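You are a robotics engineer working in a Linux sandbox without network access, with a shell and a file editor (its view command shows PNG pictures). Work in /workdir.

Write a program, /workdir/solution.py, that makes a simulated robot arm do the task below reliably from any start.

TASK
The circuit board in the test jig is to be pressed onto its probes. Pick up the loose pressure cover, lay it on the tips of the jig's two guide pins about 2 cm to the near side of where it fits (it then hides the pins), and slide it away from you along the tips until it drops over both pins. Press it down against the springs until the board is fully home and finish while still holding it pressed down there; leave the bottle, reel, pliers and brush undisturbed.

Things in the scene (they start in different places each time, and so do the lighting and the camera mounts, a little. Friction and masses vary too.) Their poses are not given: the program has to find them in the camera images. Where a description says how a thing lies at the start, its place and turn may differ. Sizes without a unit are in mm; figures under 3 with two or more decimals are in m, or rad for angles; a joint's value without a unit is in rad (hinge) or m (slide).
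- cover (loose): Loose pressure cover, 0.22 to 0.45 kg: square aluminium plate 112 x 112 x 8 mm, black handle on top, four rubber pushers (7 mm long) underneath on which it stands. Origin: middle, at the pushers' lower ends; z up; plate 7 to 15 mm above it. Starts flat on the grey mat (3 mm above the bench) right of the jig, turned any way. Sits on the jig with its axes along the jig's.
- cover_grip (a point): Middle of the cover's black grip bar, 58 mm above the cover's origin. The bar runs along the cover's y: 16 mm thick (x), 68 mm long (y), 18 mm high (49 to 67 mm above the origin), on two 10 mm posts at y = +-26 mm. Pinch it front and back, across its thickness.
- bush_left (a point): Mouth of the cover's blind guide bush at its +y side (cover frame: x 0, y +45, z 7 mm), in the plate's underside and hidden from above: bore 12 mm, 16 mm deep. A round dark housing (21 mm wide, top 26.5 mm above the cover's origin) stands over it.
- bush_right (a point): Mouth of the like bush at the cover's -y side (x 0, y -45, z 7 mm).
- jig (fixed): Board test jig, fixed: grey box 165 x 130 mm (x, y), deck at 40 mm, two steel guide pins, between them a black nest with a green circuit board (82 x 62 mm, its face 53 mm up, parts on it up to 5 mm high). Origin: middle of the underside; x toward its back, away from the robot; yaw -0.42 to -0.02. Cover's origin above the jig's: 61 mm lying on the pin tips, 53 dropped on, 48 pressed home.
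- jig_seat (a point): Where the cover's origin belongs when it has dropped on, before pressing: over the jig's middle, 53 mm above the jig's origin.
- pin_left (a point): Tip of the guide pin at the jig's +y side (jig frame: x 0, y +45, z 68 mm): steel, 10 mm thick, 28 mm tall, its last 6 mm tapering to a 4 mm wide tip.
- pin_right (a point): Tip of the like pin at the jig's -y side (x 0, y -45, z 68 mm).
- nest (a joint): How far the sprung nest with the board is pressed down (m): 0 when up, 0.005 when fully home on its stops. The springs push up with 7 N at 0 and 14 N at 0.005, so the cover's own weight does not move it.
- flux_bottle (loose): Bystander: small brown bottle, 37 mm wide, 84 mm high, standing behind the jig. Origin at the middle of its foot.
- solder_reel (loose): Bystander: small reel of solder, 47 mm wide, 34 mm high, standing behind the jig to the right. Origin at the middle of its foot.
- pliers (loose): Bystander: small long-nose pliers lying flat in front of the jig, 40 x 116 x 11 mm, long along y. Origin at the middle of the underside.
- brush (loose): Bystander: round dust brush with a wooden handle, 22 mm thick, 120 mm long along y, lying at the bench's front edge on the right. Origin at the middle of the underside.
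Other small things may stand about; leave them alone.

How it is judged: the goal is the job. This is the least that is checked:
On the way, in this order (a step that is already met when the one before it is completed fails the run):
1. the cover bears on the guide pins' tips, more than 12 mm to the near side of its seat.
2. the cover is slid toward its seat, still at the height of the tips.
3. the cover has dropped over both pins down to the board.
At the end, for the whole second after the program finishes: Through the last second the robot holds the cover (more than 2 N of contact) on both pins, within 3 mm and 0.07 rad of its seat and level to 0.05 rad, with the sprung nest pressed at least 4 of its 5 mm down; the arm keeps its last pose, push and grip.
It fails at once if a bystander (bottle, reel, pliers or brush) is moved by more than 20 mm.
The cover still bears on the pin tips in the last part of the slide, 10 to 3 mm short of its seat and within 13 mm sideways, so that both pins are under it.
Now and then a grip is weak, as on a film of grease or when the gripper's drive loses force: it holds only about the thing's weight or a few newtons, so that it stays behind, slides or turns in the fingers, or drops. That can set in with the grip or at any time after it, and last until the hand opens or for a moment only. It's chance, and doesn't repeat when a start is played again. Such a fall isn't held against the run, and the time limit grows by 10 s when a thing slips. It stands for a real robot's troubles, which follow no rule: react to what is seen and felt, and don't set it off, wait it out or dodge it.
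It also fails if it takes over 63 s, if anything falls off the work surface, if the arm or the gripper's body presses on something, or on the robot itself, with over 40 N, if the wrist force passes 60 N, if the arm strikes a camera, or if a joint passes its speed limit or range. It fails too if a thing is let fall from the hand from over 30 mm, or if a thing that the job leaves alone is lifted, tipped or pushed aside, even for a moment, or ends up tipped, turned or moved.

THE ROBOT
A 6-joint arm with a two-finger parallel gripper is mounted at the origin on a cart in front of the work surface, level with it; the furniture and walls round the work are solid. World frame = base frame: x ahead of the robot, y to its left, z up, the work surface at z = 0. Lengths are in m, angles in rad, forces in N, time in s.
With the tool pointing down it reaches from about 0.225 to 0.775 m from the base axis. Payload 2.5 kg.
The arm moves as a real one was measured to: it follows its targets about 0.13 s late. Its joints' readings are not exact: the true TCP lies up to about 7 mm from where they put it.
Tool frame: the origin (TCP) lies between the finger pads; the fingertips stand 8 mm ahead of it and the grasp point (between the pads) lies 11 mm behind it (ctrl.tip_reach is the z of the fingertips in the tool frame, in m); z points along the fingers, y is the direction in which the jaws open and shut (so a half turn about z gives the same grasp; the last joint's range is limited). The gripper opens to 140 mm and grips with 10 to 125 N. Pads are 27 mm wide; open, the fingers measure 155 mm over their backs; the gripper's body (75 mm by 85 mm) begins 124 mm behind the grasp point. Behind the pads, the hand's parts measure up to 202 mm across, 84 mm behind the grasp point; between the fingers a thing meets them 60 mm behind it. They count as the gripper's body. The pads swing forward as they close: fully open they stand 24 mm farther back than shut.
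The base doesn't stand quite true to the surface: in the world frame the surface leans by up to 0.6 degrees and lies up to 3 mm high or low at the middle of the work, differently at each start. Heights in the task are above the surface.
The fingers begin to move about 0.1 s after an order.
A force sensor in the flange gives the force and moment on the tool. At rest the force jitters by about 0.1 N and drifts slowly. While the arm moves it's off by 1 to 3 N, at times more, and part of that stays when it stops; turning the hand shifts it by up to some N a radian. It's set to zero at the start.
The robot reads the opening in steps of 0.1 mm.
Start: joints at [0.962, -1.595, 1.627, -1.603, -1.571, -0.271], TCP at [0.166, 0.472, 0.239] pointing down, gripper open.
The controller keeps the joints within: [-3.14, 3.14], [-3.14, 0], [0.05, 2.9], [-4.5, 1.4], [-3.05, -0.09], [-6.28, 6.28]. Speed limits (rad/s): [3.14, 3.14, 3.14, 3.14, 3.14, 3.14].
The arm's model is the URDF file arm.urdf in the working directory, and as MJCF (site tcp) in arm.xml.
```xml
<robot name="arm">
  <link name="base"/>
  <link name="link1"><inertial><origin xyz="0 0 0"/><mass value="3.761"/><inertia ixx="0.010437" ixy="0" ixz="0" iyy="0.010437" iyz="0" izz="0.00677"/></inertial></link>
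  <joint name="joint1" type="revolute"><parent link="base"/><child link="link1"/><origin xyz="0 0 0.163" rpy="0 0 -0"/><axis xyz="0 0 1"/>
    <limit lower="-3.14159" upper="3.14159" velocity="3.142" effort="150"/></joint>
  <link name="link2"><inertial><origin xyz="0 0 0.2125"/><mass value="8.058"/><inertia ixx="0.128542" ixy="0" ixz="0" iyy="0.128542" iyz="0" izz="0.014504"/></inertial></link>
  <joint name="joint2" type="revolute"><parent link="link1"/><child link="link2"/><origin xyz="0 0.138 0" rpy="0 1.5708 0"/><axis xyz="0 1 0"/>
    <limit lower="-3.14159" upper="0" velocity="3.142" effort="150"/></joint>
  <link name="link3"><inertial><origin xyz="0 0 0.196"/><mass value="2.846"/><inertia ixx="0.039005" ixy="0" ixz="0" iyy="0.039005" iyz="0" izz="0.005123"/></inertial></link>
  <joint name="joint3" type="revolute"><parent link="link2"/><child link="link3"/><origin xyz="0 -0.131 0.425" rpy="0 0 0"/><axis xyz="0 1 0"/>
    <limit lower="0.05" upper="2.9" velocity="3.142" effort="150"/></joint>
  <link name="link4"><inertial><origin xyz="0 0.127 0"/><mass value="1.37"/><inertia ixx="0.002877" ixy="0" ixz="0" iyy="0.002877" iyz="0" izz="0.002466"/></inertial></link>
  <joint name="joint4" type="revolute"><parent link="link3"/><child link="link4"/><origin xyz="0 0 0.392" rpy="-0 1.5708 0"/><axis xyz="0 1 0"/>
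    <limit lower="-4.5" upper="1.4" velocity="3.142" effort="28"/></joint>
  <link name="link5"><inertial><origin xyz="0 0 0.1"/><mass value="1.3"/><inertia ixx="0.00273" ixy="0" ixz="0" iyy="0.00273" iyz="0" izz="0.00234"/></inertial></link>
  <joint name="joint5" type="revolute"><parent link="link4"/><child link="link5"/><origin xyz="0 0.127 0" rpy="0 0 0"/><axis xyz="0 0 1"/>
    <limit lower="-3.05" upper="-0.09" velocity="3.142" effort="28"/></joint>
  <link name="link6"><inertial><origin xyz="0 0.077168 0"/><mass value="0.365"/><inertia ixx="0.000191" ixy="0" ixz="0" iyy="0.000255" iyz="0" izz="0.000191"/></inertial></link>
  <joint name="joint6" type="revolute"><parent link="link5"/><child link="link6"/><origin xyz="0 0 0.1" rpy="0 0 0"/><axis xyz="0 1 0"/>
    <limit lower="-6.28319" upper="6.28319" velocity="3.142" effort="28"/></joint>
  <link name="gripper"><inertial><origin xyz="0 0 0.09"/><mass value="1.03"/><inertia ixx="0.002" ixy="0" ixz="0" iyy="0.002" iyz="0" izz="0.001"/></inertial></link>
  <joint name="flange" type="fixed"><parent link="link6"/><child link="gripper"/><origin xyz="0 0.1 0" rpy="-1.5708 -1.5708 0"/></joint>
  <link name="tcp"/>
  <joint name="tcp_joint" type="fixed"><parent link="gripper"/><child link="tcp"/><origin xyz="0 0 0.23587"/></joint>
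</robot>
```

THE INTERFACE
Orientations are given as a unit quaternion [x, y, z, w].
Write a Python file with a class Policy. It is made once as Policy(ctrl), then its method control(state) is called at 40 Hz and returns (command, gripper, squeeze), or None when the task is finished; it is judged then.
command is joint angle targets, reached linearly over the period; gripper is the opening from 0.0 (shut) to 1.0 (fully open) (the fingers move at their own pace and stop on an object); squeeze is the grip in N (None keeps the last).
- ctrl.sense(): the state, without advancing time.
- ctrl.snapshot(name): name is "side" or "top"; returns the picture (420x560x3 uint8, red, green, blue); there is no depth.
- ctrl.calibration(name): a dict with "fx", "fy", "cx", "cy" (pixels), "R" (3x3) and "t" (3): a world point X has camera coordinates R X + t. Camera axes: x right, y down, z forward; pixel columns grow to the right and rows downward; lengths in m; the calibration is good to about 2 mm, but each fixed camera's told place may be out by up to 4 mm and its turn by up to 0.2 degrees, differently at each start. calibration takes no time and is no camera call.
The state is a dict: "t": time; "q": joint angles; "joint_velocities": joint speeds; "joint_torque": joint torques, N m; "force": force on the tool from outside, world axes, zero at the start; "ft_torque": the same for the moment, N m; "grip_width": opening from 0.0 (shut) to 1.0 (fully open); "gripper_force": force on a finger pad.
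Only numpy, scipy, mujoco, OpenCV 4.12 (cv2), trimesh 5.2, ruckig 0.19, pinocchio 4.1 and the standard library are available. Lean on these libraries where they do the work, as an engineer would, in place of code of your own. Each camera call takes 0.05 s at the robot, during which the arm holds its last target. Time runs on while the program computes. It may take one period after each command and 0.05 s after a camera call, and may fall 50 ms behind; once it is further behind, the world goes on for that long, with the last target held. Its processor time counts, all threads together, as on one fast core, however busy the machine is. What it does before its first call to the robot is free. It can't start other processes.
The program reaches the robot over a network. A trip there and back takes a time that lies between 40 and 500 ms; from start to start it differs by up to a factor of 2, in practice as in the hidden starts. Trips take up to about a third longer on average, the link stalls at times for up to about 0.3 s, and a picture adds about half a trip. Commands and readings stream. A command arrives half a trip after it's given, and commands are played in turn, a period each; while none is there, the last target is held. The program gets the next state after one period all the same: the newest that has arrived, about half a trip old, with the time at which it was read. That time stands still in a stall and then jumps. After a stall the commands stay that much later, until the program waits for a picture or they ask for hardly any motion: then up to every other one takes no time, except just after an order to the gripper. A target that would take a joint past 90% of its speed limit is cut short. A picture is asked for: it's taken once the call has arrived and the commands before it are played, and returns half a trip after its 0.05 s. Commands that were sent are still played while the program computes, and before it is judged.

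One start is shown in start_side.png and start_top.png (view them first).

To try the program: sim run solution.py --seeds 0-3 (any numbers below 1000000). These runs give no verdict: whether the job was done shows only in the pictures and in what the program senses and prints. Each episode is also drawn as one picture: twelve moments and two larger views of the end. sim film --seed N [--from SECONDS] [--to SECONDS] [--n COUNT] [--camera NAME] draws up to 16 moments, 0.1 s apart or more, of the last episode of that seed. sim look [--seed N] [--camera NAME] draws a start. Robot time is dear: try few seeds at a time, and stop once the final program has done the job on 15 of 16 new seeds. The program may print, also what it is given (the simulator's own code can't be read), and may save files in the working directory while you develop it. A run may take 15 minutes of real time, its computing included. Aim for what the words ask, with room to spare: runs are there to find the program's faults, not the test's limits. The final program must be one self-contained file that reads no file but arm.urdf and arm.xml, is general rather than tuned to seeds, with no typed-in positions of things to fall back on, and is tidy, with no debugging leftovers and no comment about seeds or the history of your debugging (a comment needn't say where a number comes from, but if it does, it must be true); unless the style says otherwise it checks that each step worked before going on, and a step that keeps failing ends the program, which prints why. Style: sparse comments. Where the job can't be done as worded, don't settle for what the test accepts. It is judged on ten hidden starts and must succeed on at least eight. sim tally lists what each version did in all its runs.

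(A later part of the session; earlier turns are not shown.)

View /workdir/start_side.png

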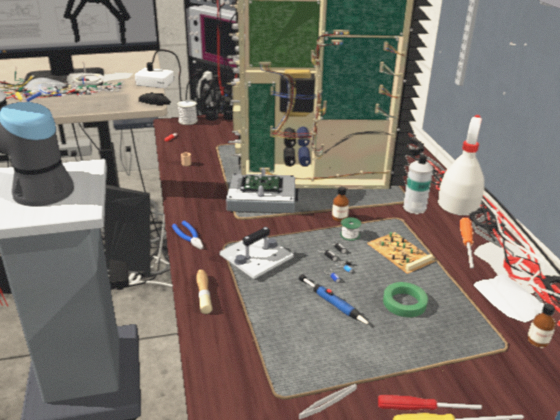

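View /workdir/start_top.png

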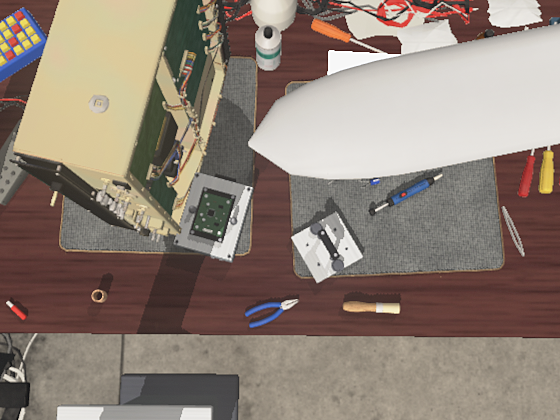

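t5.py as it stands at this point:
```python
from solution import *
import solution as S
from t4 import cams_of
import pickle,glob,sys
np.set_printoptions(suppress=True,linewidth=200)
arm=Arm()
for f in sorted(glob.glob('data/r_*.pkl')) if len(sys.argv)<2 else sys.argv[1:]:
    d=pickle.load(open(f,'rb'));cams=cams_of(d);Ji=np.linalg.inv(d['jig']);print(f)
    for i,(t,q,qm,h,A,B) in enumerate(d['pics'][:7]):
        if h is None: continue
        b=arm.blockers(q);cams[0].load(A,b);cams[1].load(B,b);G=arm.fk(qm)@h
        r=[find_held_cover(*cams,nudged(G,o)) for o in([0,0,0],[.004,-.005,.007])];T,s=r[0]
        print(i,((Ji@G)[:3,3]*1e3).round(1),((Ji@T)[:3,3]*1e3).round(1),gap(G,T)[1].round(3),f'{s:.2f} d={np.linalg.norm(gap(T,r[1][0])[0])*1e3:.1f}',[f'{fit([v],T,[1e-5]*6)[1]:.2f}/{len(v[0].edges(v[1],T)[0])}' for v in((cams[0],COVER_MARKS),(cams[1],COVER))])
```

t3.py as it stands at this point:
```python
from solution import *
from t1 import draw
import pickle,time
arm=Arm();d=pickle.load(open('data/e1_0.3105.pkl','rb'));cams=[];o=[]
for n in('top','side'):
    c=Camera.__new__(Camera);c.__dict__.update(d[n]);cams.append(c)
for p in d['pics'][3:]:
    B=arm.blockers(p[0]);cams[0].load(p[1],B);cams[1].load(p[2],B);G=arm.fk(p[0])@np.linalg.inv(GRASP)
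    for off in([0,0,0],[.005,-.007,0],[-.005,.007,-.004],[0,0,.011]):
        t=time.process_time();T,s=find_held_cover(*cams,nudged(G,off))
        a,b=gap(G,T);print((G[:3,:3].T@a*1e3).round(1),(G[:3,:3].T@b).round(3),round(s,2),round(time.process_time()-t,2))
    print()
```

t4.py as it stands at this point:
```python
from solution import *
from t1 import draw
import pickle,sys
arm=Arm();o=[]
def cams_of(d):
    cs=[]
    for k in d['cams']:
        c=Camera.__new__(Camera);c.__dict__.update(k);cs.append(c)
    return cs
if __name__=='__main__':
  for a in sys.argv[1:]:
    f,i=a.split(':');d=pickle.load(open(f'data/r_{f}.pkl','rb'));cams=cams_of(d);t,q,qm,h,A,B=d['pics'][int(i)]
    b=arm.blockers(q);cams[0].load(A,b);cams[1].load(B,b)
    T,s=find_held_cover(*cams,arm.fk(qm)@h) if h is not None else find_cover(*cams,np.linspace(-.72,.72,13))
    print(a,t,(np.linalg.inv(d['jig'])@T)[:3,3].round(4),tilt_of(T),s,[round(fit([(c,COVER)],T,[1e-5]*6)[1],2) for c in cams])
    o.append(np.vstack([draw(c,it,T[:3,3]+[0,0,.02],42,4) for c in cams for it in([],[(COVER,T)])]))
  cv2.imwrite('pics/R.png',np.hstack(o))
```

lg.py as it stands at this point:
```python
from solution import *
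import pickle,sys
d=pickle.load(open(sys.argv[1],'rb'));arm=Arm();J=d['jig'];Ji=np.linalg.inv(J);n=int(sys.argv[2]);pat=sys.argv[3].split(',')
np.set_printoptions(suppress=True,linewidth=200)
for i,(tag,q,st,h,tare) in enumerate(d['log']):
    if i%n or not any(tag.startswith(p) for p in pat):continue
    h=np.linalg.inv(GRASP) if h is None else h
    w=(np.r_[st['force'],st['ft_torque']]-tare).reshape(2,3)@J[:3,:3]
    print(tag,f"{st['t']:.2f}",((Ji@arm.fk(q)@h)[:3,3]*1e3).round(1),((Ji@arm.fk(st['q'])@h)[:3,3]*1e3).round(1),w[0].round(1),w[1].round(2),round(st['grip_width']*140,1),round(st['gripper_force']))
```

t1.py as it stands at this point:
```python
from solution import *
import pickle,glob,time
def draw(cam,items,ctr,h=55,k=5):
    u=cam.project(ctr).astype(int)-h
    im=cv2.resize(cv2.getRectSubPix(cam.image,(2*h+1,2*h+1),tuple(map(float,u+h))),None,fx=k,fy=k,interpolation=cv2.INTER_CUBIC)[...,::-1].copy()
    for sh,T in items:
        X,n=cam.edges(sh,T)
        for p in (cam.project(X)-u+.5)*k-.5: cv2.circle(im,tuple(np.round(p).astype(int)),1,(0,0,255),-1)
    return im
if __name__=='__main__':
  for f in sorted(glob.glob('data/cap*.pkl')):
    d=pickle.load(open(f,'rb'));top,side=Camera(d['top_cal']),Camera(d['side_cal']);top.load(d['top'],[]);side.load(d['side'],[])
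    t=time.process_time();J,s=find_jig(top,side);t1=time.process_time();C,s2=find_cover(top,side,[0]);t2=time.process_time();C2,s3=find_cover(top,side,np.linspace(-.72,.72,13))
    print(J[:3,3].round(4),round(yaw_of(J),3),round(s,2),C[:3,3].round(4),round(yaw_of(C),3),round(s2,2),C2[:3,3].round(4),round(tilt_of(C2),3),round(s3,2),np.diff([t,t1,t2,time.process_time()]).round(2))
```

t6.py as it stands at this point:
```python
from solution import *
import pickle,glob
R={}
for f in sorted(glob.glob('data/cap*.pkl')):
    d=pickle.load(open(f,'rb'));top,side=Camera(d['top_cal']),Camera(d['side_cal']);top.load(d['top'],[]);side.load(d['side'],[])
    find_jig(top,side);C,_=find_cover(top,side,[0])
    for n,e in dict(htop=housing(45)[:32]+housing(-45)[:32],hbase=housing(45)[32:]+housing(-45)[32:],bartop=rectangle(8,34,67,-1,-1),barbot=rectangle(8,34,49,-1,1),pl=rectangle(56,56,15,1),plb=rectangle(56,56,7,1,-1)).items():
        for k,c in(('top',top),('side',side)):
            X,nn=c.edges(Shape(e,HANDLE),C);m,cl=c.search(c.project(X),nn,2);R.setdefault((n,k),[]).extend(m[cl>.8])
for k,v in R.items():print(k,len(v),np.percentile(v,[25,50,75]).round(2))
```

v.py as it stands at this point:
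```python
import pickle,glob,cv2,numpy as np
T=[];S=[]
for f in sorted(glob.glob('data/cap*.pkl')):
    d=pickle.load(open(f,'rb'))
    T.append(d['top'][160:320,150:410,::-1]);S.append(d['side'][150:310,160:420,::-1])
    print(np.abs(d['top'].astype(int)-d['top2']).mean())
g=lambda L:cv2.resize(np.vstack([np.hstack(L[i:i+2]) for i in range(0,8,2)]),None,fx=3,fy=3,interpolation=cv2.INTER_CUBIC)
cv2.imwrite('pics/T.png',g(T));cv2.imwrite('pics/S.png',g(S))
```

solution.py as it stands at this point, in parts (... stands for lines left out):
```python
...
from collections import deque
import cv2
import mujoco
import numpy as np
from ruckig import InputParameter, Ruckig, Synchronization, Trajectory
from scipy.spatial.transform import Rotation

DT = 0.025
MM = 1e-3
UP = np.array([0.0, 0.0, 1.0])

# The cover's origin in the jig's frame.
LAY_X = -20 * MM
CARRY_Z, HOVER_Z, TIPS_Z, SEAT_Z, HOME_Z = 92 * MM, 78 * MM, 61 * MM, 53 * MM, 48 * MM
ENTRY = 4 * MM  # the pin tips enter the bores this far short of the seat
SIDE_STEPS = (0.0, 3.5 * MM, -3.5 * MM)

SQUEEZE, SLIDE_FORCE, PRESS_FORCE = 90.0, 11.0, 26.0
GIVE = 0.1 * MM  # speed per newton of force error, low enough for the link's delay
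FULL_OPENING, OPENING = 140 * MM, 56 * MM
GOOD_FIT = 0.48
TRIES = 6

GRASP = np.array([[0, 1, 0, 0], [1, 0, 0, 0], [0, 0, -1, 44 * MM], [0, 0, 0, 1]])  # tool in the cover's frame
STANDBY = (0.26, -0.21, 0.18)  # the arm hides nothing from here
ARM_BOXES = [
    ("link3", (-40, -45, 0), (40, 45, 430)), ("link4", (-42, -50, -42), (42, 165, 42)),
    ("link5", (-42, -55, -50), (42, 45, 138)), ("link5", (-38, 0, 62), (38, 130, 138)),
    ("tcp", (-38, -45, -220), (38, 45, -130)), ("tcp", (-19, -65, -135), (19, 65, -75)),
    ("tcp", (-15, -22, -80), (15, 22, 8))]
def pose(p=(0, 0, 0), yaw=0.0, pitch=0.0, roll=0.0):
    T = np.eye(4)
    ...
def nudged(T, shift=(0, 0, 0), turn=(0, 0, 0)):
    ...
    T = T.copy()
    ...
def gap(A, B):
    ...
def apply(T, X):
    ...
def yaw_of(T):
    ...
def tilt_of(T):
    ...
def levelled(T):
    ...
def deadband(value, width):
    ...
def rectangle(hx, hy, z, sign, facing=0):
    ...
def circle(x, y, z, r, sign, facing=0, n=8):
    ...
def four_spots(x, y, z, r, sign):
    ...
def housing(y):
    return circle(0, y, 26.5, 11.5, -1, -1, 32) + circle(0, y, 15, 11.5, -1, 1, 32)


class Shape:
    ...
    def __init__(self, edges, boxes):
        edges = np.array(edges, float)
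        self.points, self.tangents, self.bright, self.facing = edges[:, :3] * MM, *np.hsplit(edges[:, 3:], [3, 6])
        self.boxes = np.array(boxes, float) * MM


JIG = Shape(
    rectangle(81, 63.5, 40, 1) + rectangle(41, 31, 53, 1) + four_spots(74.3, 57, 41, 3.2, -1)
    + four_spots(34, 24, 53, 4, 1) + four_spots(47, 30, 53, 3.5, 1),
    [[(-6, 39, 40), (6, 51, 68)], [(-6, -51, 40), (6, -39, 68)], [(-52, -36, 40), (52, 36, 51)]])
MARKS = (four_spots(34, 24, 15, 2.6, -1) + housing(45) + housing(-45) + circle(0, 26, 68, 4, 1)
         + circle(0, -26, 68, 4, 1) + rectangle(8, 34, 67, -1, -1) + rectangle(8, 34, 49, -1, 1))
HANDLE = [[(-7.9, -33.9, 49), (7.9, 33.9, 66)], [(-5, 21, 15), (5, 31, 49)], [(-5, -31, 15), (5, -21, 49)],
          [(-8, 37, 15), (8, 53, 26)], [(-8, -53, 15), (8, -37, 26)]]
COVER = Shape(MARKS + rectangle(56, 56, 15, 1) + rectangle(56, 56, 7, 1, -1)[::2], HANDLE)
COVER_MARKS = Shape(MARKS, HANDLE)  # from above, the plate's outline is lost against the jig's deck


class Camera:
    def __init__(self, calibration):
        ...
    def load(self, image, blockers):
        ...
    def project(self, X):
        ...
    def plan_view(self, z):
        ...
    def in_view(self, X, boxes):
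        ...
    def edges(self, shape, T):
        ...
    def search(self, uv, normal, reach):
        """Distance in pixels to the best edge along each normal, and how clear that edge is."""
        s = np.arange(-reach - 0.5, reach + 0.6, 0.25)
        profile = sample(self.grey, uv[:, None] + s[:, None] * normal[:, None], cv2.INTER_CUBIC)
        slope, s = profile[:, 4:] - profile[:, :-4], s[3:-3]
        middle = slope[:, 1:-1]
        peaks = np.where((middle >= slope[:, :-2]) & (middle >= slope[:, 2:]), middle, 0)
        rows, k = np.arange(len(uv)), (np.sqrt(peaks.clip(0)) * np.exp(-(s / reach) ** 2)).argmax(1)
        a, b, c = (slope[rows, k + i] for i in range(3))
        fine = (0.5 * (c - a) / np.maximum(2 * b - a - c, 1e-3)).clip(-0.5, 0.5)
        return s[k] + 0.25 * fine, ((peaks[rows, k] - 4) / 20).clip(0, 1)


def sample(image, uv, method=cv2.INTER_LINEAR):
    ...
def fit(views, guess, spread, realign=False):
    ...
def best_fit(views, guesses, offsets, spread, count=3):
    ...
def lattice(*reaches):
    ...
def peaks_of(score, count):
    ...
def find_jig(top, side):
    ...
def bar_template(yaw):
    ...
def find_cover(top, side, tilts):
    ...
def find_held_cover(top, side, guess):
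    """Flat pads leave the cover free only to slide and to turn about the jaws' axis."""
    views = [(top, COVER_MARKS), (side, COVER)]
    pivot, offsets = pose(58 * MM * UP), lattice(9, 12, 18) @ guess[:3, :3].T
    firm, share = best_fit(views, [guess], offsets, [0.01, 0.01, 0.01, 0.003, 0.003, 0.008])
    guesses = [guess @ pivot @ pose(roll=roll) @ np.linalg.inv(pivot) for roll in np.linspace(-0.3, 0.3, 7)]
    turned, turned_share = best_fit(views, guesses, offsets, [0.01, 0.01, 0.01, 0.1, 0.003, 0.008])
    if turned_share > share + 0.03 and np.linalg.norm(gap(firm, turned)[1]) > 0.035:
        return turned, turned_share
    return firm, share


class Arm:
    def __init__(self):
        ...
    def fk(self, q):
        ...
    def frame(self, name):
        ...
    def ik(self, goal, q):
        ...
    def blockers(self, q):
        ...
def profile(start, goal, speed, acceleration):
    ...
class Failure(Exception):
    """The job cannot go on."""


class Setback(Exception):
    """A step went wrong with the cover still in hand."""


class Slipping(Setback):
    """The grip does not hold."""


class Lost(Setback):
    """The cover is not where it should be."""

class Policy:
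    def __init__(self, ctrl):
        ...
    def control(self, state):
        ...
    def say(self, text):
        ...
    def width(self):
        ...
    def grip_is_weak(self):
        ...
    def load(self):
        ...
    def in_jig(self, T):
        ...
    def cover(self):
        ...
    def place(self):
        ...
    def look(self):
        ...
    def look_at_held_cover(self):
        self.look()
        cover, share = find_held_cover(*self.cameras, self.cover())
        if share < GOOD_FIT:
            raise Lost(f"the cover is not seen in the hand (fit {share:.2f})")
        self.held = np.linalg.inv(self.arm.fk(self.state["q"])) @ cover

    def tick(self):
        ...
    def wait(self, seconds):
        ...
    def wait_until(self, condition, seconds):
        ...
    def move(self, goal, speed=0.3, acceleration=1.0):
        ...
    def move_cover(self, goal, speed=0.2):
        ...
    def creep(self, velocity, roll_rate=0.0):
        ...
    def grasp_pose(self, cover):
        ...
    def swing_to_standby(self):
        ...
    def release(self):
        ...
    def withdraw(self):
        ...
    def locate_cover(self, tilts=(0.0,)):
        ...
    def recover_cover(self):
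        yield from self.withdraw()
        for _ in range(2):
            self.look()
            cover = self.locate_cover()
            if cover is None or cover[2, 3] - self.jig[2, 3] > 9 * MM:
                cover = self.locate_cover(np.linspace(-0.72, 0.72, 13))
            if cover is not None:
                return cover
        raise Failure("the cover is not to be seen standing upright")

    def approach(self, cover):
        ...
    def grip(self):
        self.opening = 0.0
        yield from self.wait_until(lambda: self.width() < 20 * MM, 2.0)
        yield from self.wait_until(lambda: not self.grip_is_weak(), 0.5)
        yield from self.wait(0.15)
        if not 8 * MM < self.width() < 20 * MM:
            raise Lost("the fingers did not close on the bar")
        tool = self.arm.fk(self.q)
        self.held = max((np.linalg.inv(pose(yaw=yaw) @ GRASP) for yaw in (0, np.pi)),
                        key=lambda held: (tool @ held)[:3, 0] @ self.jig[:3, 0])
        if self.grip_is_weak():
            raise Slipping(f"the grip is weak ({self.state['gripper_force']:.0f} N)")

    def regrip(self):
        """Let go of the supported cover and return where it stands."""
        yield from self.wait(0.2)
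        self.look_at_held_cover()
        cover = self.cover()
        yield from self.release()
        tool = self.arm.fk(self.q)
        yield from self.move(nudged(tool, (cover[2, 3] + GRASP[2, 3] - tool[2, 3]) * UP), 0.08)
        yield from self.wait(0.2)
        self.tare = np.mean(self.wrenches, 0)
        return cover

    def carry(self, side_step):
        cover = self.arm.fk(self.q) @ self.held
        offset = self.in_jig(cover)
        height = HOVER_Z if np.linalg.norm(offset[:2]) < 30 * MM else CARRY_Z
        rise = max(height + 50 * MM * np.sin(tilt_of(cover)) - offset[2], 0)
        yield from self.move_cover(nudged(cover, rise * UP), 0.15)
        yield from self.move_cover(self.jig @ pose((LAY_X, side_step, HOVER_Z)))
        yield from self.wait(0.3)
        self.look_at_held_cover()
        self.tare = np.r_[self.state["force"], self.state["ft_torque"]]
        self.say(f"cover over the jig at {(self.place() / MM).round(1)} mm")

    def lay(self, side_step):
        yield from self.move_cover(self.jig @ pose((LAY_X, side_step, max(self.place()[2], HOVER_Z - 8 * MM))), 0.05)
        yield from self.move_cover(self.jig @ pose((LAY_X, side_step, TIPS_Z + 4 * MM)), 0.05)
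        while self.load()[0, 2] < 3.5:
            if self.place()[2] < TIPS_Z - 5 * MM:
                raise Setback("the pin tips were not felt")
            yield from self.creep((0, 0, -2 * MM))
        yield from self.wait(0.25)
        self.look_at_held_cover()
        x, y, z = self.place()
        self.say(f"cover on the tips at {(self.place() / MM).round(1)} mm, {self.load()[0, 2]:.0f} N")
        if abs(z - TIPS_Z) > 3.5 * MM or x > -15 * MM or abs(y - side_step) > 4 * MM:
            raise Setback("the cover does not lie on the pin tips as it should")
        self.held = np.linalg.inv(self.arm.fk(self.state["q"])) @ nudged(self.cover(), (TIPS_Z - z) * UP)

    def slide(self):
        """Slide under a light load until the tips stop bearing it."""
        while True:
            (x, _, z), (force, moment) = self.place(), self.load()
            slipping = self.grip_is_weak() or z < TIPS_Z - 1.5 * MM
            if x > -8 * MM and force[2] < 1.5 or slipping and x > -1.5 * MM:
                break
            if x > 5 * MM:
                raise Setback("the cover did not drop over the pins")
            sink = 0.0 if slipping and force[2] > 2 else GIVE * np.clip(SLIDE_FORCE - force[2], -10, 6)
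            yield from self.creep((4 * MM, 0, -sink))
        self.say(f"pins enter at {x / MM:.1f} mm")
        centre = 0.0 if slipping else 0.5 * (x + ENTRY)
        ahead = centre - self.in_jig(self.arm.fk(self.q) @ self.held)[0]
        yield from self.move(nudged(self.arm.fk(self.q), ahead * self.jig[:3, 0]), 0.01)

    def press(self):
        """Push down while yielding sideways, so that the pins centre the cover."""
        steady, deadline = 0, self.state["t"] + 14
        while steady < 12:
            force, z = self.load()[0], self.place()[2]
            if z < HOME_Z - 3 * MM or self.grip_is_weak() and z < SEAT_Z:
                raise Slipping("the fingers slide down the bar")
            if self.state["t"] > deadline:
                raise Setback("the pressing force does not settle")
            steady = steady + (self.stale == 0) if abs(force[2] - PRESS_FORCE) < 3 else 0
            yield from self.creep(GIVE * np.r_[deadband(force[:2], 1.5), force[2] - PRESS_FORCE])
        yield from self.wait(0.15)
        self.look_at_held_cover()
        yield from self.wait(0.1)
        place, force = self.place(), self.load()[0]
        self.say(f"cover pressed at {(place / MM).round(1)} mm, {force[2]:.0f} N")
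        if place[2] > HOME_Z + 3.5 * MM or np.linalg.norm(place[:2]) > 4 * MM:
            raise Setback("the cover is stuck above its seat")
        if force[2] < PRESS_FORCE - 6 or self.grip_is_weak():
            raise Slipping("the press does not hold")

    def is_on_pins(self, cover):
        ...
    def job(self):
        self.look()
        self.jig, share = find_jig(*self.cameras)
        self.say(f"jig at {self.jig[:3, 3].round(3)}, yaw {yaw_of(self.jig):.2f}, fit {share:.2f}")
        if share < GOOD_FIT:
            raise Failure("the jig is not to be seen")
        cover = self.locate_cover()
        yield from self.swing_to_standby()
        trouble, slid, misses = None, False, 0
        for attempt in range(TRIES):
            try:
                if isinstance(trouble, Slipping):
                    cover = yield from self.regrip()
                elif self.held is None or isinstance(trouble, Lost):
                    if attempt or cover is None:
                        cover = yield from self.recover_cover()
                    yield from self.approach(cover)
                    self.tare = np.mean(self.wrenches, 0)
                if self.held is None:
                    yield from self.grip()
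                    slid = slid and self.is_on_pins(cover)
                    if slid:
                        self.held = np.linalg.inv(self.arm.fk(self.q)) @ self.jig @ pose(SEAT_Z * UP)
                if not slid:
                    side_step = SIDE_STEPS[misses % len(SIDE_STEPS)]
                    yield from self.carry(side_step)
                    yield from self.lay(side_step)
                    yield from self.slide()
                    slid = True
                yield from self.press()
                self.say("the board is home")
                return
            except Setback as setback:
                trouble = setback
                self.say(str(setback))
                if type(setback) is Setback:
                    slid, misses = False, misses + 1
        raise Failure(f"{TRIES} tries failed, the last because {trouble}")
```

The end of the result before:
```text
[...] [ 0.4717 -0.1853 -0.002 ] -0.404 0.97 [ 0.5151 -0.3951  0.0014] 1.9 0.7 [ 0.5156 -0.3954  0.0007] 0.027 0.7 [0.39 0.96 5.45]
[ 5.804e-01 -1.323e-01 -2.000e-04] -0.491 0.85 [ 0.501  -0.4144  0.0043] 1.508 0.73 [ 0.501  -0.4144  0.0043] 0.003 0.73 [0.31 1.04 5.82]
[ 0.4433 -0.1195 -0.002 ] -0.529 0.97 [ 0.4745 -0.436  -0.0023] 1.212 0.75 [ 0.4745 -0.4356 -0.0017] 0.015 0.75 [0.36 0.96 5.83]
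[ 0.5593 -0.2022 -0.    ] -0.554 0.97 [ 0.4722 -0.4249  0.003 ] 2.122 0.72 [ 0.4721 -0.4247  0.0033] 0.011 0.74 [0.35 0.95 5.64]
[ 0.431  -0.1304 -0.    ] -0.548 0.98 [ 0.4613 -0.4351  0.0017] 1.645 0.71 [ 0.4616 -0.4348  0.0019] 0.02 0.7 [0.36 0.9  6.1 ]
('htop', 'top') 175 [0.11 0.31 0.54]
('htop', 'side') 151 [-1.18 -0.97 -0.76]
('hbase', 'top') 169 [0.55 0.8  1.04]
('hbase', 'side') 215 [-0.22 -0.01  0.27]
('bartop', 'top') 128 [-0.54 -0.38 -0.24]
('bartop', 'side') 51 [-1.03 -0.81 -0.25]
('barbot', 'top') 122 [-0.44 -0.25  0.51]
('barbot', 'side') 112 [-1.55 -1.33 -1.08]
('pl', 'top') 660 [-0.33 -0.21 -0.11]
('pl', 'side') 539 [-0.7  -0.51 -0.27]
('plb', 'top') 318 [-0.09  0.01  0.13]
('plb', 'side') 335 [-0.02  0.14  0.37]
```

```bash
cd /workdir; python - <<'E'
s=open('solution.py').read()
s=s.replace("circle(0, y, 26.5, 11.5, -1, -1, 32) + circle(0, y, 15, 11.5, -1, 1, 32)","circle(0, y, 26.5, 10.5, -1, -1, 16) + circle(0, y, 16, 13, -1, 0, 32)")
s=s.replace("rectangle(8, 34, 67, -1, -1) + rectangle(8, 34, 49, -1, 1)","rectangle(7.5, 34, 66, -1, -1) + rectangle(7.5, 34, 51, -1, 1)").replace("[(-7.9, -33.9, 49), (7.9, 33.9, 66)]","[(-7.4, -33.9, 51), (7.4, 33.9, 66)]")
s=s.replace("return s[k] + 0.25 * fine,","return s[k] + 0.25 * fine + BLEED,").replace("GOOD_FIT = 0.48\n","GOOD_FIT = 0.48\nBLEED = 0.3  # pixels by which bright areas look too large\n")
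open('solution.py','w').write(s)
E
sed -i 's/\[:32\]/[:16]/g; s/\[32:\]/[16:]/g; s/rectangle(8,34,67/rectangle(7.5,34,66/; s/rectangle(8,34,49/rectangle(7.5,34,51/' t6.py; python t6.py; python t5.py; python t3.py | awk 'NR%5==1'; python t4.py 0.2793:1 0.2793:3 0.2813:3 0.2870:2 0.2738:1; python lg.py data/r_0.2813.pkl 8 press,grip | tail -30
```

View /workdir/pics/R.png

```text
('htop', 'top') 88 [0.89 1.05 1.32]
('htop', 'side') 76 [-0.56 -0.36 -0.25]
('hbase', 'top') 347 [0.31 0.47 0.64]
('hbase', 'side') 283 [-0.13  0.19  0.42]
('bartop', 'top') 128 [0.03 0.13 0.3 ]
('bartop', 'side') 52 [-0.27 -0.07  0.17]
('barbot', 'top') 118 [0.18 0.35 0.86]
('barbot', 'side') 126 [-0.48 -0.31 -0.05]
('pl', 'top') 661 [-0.12  0.    0.11]
('pl', 'side') 536 [-0.45 -0.24 -0.1 ]
('plb', 'top') 318 [0.09 0.2  0.32]
('plb', 'side') 332 [0.11 0.29 0.51]
data/r_0.2738.pkl
1 [-20.2  -0.   77.8] [-20.9  -0.4  78.1] [0.001 0.001 0.002] 0.72 d=0.1 ['0.53/73', '0.71/183']
2 [-19.8   0.   61.4] [-19.6  -0.1  61.1] [0.001 0.    0.002] 0.72 d=0.0 ['0.52/73', '0.71/181']
3 [-0.1 -0.  47.9] [ 0.1  0.3 47.7] [ 0.001 -0.     0.003] 0.63 d=0.0 ['0.50/73', '0.60/182']
data/r_0.2793.pkl
1 [-20.3   0.   77.7] [-20.8  -0.7  76. ] [0.    0.    0.001] 0.64 d=0.1 ['0.35/55', '0.62/186']
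3 [-20.3   0.   77.7] [-20.    0.6  77.1] [ 0.    -0.     0.002] 0.63 d=0.3 ['0.31/50', '0.63/181']
5 [-20.3   0.   77.7] [-19.8   0.2  77.2] [-0.    -0.     0.002] 0.64 d=0.4 ['0.36/53', '0.63/183']
data/r_0.2813.pkl
1 [-20.3   0.1  77.7] [-19.9  -1.5  76.2] [ 0.001 -0.     0.001] 0.64 d=0.1 ['0.46/68', '0.62/183']
2 [-19.9  -0.   59.6] [-19.6  -0.2  59.9] [ 0. -0.  0.] 0.65 d=0.0 ['0.43/68', '0.66/180']
3 [-0.7  0.5 47.9] [-1.1  0.3 46.7] [ 0.     0.    -0.002] 0.55 d=0.1 ['0.42/68', '0.52/179']
5 [ 0.2 -0.2 48. ] [-0.6  0.5 46.6] [-0.     0.     0.001] 0.55 d=0.1 ['0.46/68', '0.49/178']
data/r_0.2870.pkl
2 [-20.3   0.1  77.6] [-23.2  -1.5  74.1] [-0.001  0.001  0.   ] 0.74 d=0.0 ['0.42/62', '0.76/184']
3 [-19.9   0.   60.5] [-20.2  -1.2  61.3] [0.    0.    0.003] 0.73 d=0.0 ['0.44/60', '0.72/184']
4 [-0.   0.6 47.7] [ 0.2 -0.6 48.3] [-0.     0.001 -0.001] 0.61 d=0.0 ['0.43/60', '0.57/173']
[-1.4 -0.3  0.6] [-0.001 -0.    -0.002] 0.84 0.4
[-1.1 -0.3 -0.5] [-0.    -0.    -0.001] 0.81 0.46
[ 0.   0.6 -0.7] [0.001 0.001 0.   ] 0.8 0.43
[-0.4  1.2 -2.1] [ 0.     0.001 -0.003] 0.71 0.49
[ 0.1  1.  -1.1] [ 0.     0.    -0.001] 0.72 0.47
[-0.5 -0.7 -0.8] [0.001 0.    0.002] 0.69 0.45
0.2793:1 9.2667 [-0.0208 -0.0007  0.076 ] 0.0014254913769922886 0.6410846 [np.float32(0.4), np.float32(0.62)]
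0.2793:3 19.1583 [-0.02    0.0006  0.0771] 0.0009187564109429514 0.6273923 [np.float32(0.36), np.float32(0.63)]
0.2813:3 27.2333 [-0.0011  0.0003  0.0467] 0.0023982039476623676 0.5467054 [np.float32(0.43), np.float32(0.52)]
0.2870:2 17.9 [-0.0232 -0.0015  0.0741] 0.0020211279813137184 0.73947513 [np.float32(0.47), np.float32(0.76)]
0.2738:1 9.5583 [-0.0209 -0.0004  0.0781] 0.001889554103354016 0.7161956 [np.float32(0.62), np.float32(0.71)]
grip/wait 46.58 [-0.7  1.7 51.9] [-0.6  1.7 51.9] [-1.  -0.6  2.7] [-0.04  0.24  0.  ] 13.2 89
press/creep 46.80 [-0.   0.  52.8] [ 0.1 -0.  53.1] [-0.9 -0.4  2.2] [-0.03  0.21  0.  ] 13.2 89
press/creep 46.99 [-0.   0.  52.3] [ 0.1 -0.  53.1] [-0.9 -0.4  3. ] [-0.02  0.21  0.01] 13.2 89
press/creep 47.20 [-0.   0.  51.8] [ 0.1 -0.1 52.8] [-0.6  0.   2.7] [-0.02  0.26  0.01] 13.2 89
press/creep 47.38 [-0.   0.  51.4] [ 0.1 -0.1 52.4] [-1.3 -0.4  3.5] [-0.01  0.32  0.01] 13.2 89
press/creep 47.59 [-0.   0.  50.9] [ 0.1 -0.1 52. ] [-1.4 -0.4  4.1] [0.   0.38 0.  ] 13.2 89
press/creep 47.80 [-0.   0.  50.5] [ 0.1 -0.1 51.6] [-1.5 -0.5  4.6] [ 0.02  0.45 -0.01] 13.2 89
press/creep 47.99 [-0.   0.  50.1] [ 0.2 -0.1 51.1] [-1.9  0.2  5. ] [0.03 0.53 0.  ] 13.2 89
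press/creep 48.20 [-0.   0.  49.7] [ 0.2 -0.1 50.7] [-2.1  0.1  5.8] [0.05 0.6  0.01] 13.2 89
press/creep 48.40 [-0.   0.  49.3] [ 0.2 -0.1 50.3] [-2.5  0.6  6.4] [ 0.07  0.66 -0.01] 13.2 89
press/creep 48.59 [-0.   0.  48.9] [ 0.2 -0.1 49.9] [-2.7  0.6  7. ] [0.08 0.7  0.  ] 13.2 89
press/creep 48.79 [-0.1  0.  48.5] [ 0.2 -0.1 49.6] [-3.   0.6  7.7] [0.08 0.75 0.  ] 13.2 90
press/creep 48.99 [-0.1  0.  48.1] [ 0.2 -0.1 49.2] [-2.7  0.4  7.8] [0.08 0.77 0.01] 13.2 90
press/creep 49.20 [-0.1  0.  47.8] [ 0.2 -0.1 48.9] [-2.5  0.2  8.5] [0.06 0.78 0.03] 13.2 90
press/creep 49.38 [-0.2  0.  47.4] [ 0.2 -0.1 48.6] [-2.6  0.2  9.5] [0.07 0.81 0.03] 13.2 90
press/creep 49.60 [-0.2  0.  47.1] [ 0.2 -0.1 48.3] [-3.5  0.3 11.1] [0.1  1.04 0.02] 13.2 90
press/creep 49.80 [-0.2  0.  46.9] [ 0.3 -0.1 48.2] [-5.4  0.4 16.1] [0.18 1.71 0.03] 13.2 91
press/creep 49.98 [-0.3  0.  46.7] [ 0.3 -0.2 48.1] [-6.4  0.4 19.6] [0.25 2.18 0.03] 13.2 91
press/creep 50.19 [-0.4  0.  46.6] [ 0.4 -0.2 48.1] [-7.3  0.6 22.4] [0.29 2.46 0.03] 13.2 91
press/creep 50.39 [-0.5  0.  46.5] [ 0.4 -0.2 48. ] [-7.4  0.7 23.7] [0.29 2.48 0.03] 13.2 91
press/wait 50.60 [-0.6  0.  46.5] [ 0.3 -0.2 48. ] [-6.8  0.8 24.2] [0.32 2.36 0.03] 13.2 92
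grip/wait_until 58.41 [-0.4  1.6 51.8] [-0.6  1.6 53.1] [ 0.1  0.1 -0.7] [-0.01 -0.    0.  ] 56.0 0
grip/wait_until 58.55 [-0.4  1.6 51.8] [-0.5  1.6 51.9] [0.5 0.3 0.2] [ 0.01 -0.   -0.  ] 56.0 0
grip/wait_until 58.80 [-0.4  1.6 51.8] [-0.4  1.6 51.8] [0.  0.3 0.1] [-0.01  0.01  0.  ] 17.0 0
press/creep 59.01 [-0.   0.  52.9] [ 0.1 -0.1 53.2] [-1.3  0.2  1.8] [-0.04  0.21  0.  ] 13.2 89
press/creep 59.21 [-0.   0.  52.4] [ 0.1 -0.1 53.2] [-1.  0.  2.] [-0.05  0.2   0.01] 13.2 89
press/creep 59.40 [-0.   0.  51.9] [ 0.1 -0.1 52.9] [-1.4 -0.2  2.4] [-0.04  0.23 -0.  ] 13.2 89
press/creep 59.60 [-0.   0.  51.5] [ 0.1 -0.1 52.5] [-1.3 -0.2  3.4] [-0.02  0.3  -0.01] 13.2 89
press/creep 59.79 [-0.  0. 51.] [ 0.1 -0.1 52.1] [-1.7  0.2  3.9] [-0.01  0.37  0.01] 13.2 89
press/creep 60.01 [-0.   0.  50.6] [ 0.1 -0.1 51.6] [-1.9 -0.1  5.1] [-0.    0.44 -0.01] 13.2 89
```

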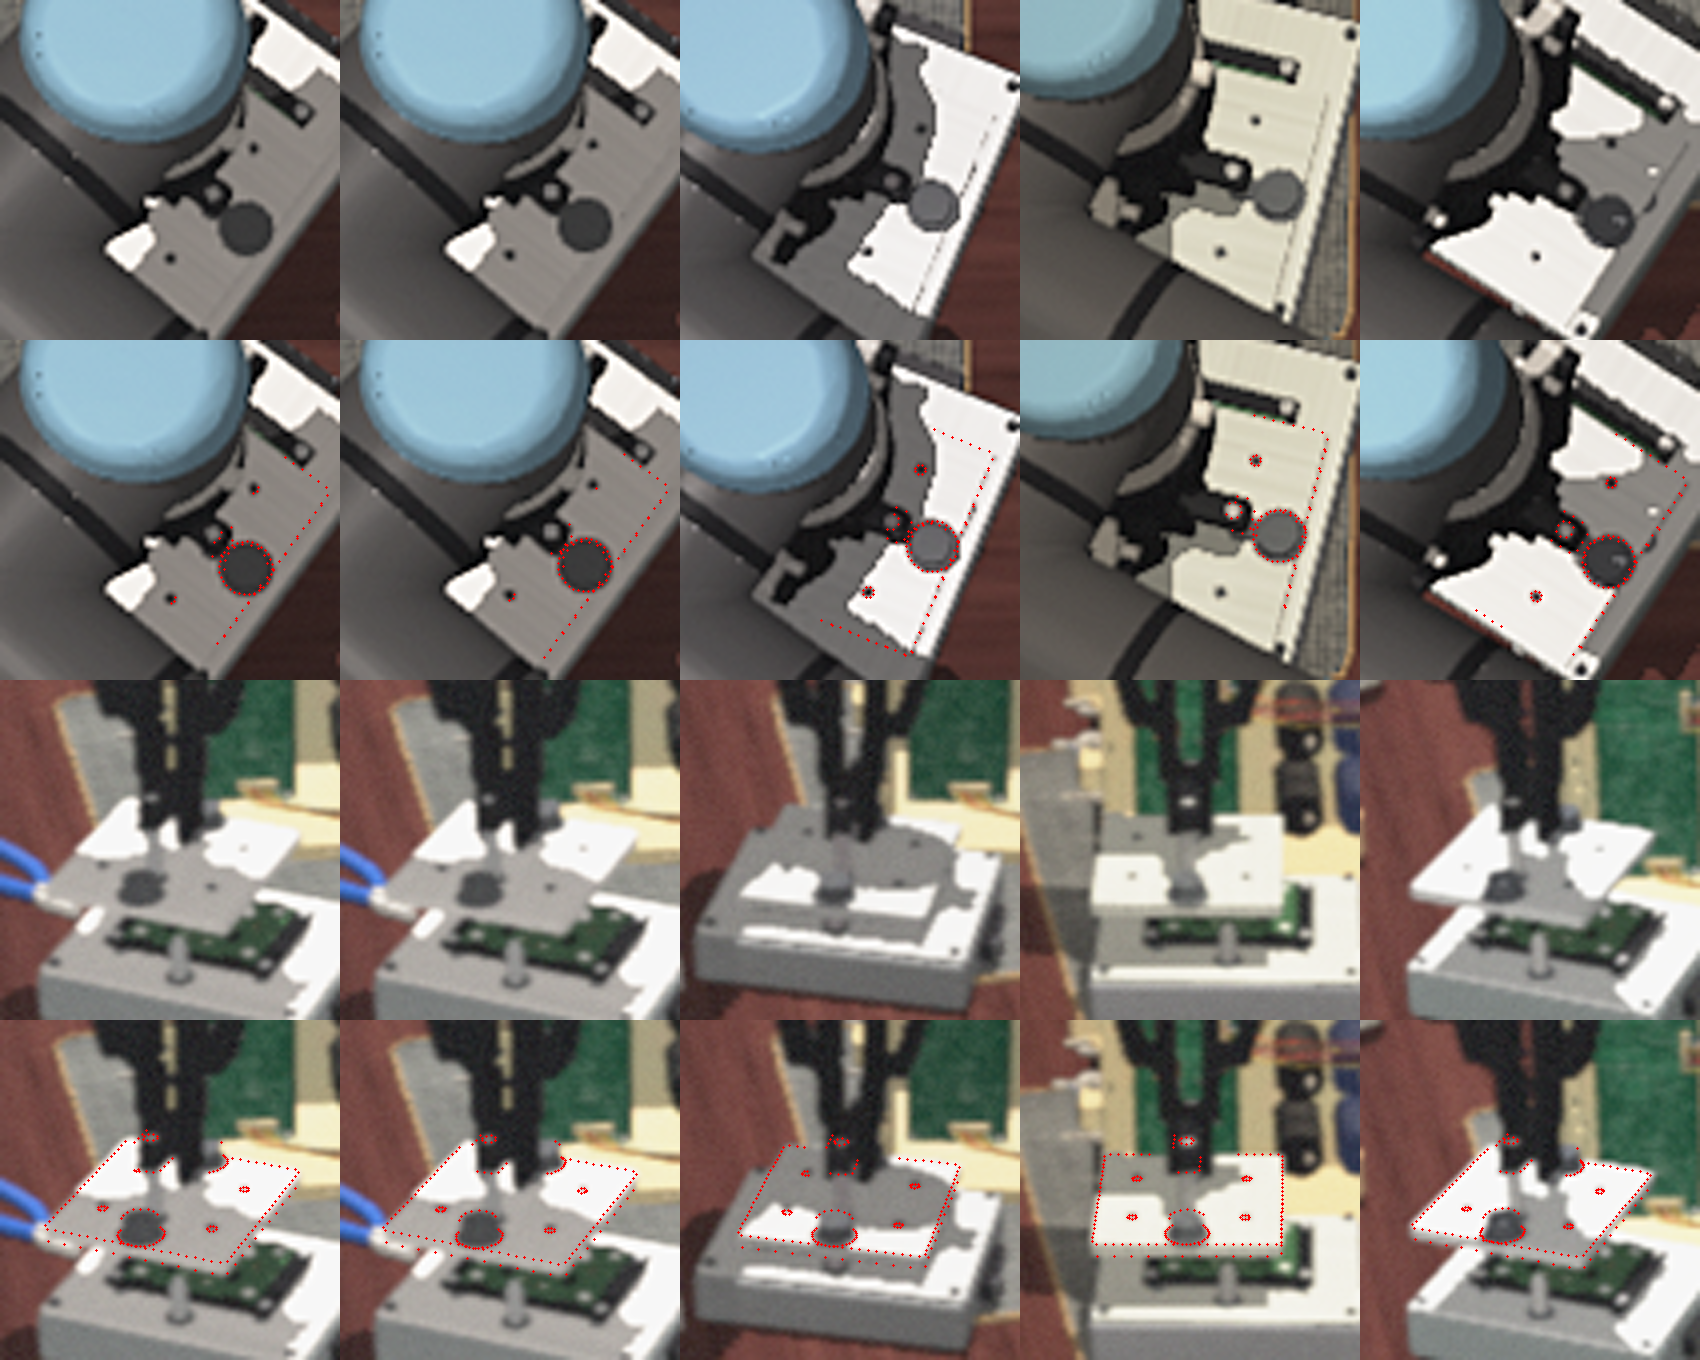

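```bash
cd /workdir; python - <<'E'
s=open('solution.py').read()
def R(a,b):
    global s
    assert s.count(a)==1,a
    s=s.replace(a,b)
R("92 * MM, 78 * MM","95 * MM, 85 * MM")
R("lattice(9, 12, 18)","lattice(9, 12, 27)")
R("circle(0, y, 16, 13, -1, 0, 32)","circle(0, y, 16, 13.3, -1, 0, 32)")
R("FULL_OPENING, OPENING","ROLL_GIVE = 0.03  # turn rate per newton metre\nFULL_OPENING, OPENING")
R('''        self.look()
        cover, share = find_held_cover(*self.cameras, self.cover())
        if share < GOOD_FIT:
            raise Lost(f"the cover is not seen in the hand (fit {share:.2f})")
        self.held = np.linalg.inv(self.arm.fk(self.state["q"])) @ cover
''','''        """Correct where the cover sits in the hand; returns whether it was seen well enough for that."""
        self.look()
        cover, share = find_held_cover(*self.cameras, self.cover())
        if share < GOOD_FIT:
            self.say(f"no clear view of the cover in the hand (fit {share:.2f})")
            return False
        self.held = np.linalg.inv(self.arm.fk(self.state["q"])) @ cover
        return True
''')
R('''        self.look_at_held_cover()
        cover = self.cover()
''','''        if not self.look_at_held_cover():
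            raise Lost("the cover is not where the hand is")
        cover = self.cover()
''')
R('''class Slipping(Setback):''','''class Missed(Setback):
    """The pins did not go into the bushes."""


class Slipping(Setback):''')
R('raise Setback("the pin tips were not felt")','raise Slipping("the pin tips push back too little")')
R('''    def slide(self):
        """Slide under a light load until the tips stop bearing it."""
''','''    def slide(self, side_step):
        """Slide under a light load, shared between the two tips, until they stop bearing it."""
        x, y, _ = self.place()
        drift = (y - side_step) / x
''')
R("self.creep((4 * MM, 0, -sink))","self.creep((4 * MM, 4 * MM * drift, -sink), ROLL_GIVE * deadband(moment[0], 0.08))")
R("self.slide()","self.slide(side_step)")
R('raise Setback("the cover did not drop','raise Missed("the cover did not drop')
R('''        yield from self.wait(0.15)
        self.look_at_held_cover()
        yield from self.wait(0.1)
''','''        self.look_at_held_cover()
        yield from self.wait(0.1)
''')
R('''        if place[2] > HOME_Z + 3.5 * MM or np.linalg.norm(place[:2]) > 4 * MM:
            raise Setback("the cover is stuck above its seat")''','''        if z > HOME_Z + 2 * MM or place[2] > SEAT_Z + MM:
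            raise Missed("the cover is stuck above its seat")''')
R('''                if type(setback) is Setback:
                    slid, misses = False, misses + 1
''','''                slid = slid and isinstance(setback, (Slipping, Lost))
                misses += isinstance(setback, Missed)
''')
open('solution.py','w').write(s)
E
mkdir -p looks; for s in $(seq 100 139); do p=$(sim look --seed $s --camera top | awk '{print $2}'); mv $p looks/top_$s.png; done
cat > t7.py <<'E'
from solution import *
from t1 import draw
import pickle,glob
d=pickle.load(open(sorted(glob.glob('data/cap*.pkl'))[0],'rb'));o=[]
for f in sorted(glob.glob('looks/top*'))+['start_top.png']:
    top=Camera(d['top_cal']);top.load(cv2.imread(f)[...,::-1].copy(),[])
    J,s=find_jig(top,top);C,s2=find_cover(top,top,[0])
    print(f,J[:3,3].round(3),round(yaw_of(J),2),round(s,2),C[:3,3].round(3),round(s2,2))
    o.append(draw(top,[(JIG,J),(COVER,C)],(J[:3,3]+C[:3,3])/2,130,1)[50:210])
cv2.imwrite('pics/R.png',np.vstack([np.hstack(o[i:i+5]) for i in range(1,41,5)]))
E
python t7.py; python t4.py 0.2793:2 0.2793:4 0.2813:4 0.2870:1; python t7.py >/dev/null
```

View /workdir/pics/R.png

```text
looks/top_100.png [ 0.649 -0.202 -0.002] -0.65 0.41 [ 0.46  -0.371 -0.016] 0.76
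looks/top_101.png [ 0.454 -0.234 -0.003] -0.44 0.43 [ 0.453 -0.399 -0.036] 0.82
looks/top_102.png [ 0.498 -0.155 -0.004] -0.51 0.5 [ 0.51  -0.456 -0.01 ] 0.82
looks/top_103.png [ 0.565 -0.19  -0.002] -0.32 0.47 [ 0.468 -0.394 -0.02 ] 0.82
looks/top_104.png [ 0.569 -0.126 -0.003] -0.6 0.49 [ 0.464 -0.405  0.006] 0.75
looks/top_105.png [ 0.496 -0.159 -0.004] -0.37 0.53 [ 0.469 -0.42  -0.019] 0.81
looks/top_106.png [ 0.612 -0.208 -0.005] -0.63 0.47 [ 0.499 -0.378 -0.014] 0.74
looks/top_107.png [ 0.533 -0.254 -0.003] -0.41 0.48 [ 0.49  -0.429 -0.023] 0.79
looks/top_108.png [ 0.498 -0.216 -0.012] -0.54 0.72 [ 0.468 -0.469 -0.004] 0.79
looks/top_109.png [ 0.468 -0.174 -0.009] -0.36 0.88 [ 0.483 -0.427  0.004] 0.81
looks/top_110.png [ 0.453 -0.158 -0.01 ] -0.49 0.59 [ 0.451 -0.409 -0.018] 0.75
looks/top_111.png [ 0.43  -0.187 -0.007] -0.54 0.86 [ 0.466 -0.44  -0.001] 0.78
looks/top_112.png [ 0.469 -0.194 -0.007] -0.64 0.47 [ 0.457 -0.413 -0.021] 0.76
looks/top_113.png [ 0.502 -0.155 -0.004] -0.36 0.49 [ 0.482 -0.428 -0.034] 0.84
looks/top_114.png [ 0.526 -0.292 -0.012] -0.39 0.61 [ 0.478 -0.459 -0.018] 0.84
looks/top_115.png [ 0.589 -0.135 -0.002] -0.34 0.47 [ 0.453 -0.411 -0.017] 0.8
looks/top_116.png [ 0.491 -0.12  -0.009] -0.31 0.87 [ 0.458 -0.379 -0.007] 0.81
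looks/top_117.png [ 0.474 -0.241 -0.006] -0.37 0.53 [ 0.48  -0.471 -0.028] 0.81
looks/top_118.png [ 0.558 -0.175 -0.003] -0.42 0.44 [ 0.458 -0.435 -0.035] 0.82
looks/top_119.png [ 0.511 -0.113 -0.002] -0.29 0.51 [ 0.455 -0.366 -0.017] 0.81
looks/top_120.png [ 0.464 -0.221 -0.013] -0.39 0.64 [ 0.504 -0.413 -0.022] 0.85
looks/top_121.png [ 0.564 -0.124 -0.002] -0.42 0.4 [ 0.457 -0.412 -0.028] 0.69
looks/top_122.png [ 0.522 -0.116 -0.01 ] -0.32 0.68 [ 0.524 -0.42  -0.012] 0.8
looks/top_123.png [ 0.616 -0.156 -0.006] -0.61 0.5 [ 0.498 -0.409 -0.02 ] 0.83
looks/top_124.png [ 0.612 -0.182  0.   ] -0.35 0.41 [ 0.428 -0.429 -0.01 ] 0.75
looks/top_125.png [ 0.562 -0.138 -0.002] -0.61 0.51 [ 0.489 -0.42  -0.018] 0.75
looks/top_126.png [ 0.459 -0.157 -0.008] -0.25 0.91 [ 0.5   -0.42  -0.013] 0.83
looks/top_127.png [ 0.514 -0.244 -0.012] -0.29 0.69 [ 0.496 -0.422 -0.013] 0.78
looks/top_128.png [ 0.461 -0.145 -0.011] -0.48 0.91 [ 0.524 -0.389 -0.011] 0.83
looks/top_129.png [ 0.556 -0.222 -0.01 ] -0.33 0.72 [ 0.439 -0.393 -0.008] 0.77
looks/top_130.png [ 0.516 -0.19  -0.011] -0.48 0.53 [ 0.52  -0.397  0.025] 0.31
looks/top_131.png [ 0.494 -0.21  -0.002] -0.63 0.5 [ 0.49  -0.41  -0.018] 0.78
looks/top_132.png [ 0.506 -0.19  -0.011] -0.34 0.57 [ 0.498 -0.372 -0.018] 0.84
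looks/top_133.png [ 0.553 -0.135 -0.003] -0.62 0.5 [ 0.511 -0.382 -0.02 ] 0.79
looks/top_134.png [ 0.493 -0.173 -0.01 ] -0.34 0.72 [ 0.449 -0.447  0.005] 0.77
looks/top_135.png [ 0.592 -0.162 -0.002] -0.28 0.39 [ 0.512 -0.424 -0.035] 0.82
looks/top_136.png [ 0.631 -0.173 -0.002] -0.39 0.4 [ 0.493 -0.43  -0.034] 0.82
looks/top_137.png [ 0.472 -0.252 -0.012] -0.39 0.79 [ 0.497 -0.441 -0.013] 0.8
looks/top_138.png [ 0.633 -0.185 -0.003] -0.6 0.44 [ 0.458 -0.443 -0.019] 0.72
looks/top_139.png [ 0.538 -0.223 -0.004] -0.66 0.46 [ 0.477 -0.425 -0.019] 0.8
start_top.png [ 0.518 -0.172 -0.002] -0.29 0.46 [ 0.45  -0.41  -0.028] 0.81
0.2793:2 12.5583 [-0.0119 -0.0024  0.0577] 0.18796010876593847 0.7364922 [np.float32(0.68), np.float32(0.78)]
0.2793:4 22.55 [-0.0121 -0.0004  0.0576] 0.18706301206380244 0.7313894 [np.float32(0.68), np.float32(0.78)]
0.2813:4 30.625 [-0.0011  0.0016  0.0517] 0.008143663596662668 0.6437915 [np.float32(0.59), np.float32(0.7)]
0.2870:1 10.3417 [ 0.0051 -0.3343  0.0034] 0.006879769485611729 0.8583194 [np.float32(0.84), np.float32(0.87)]
```

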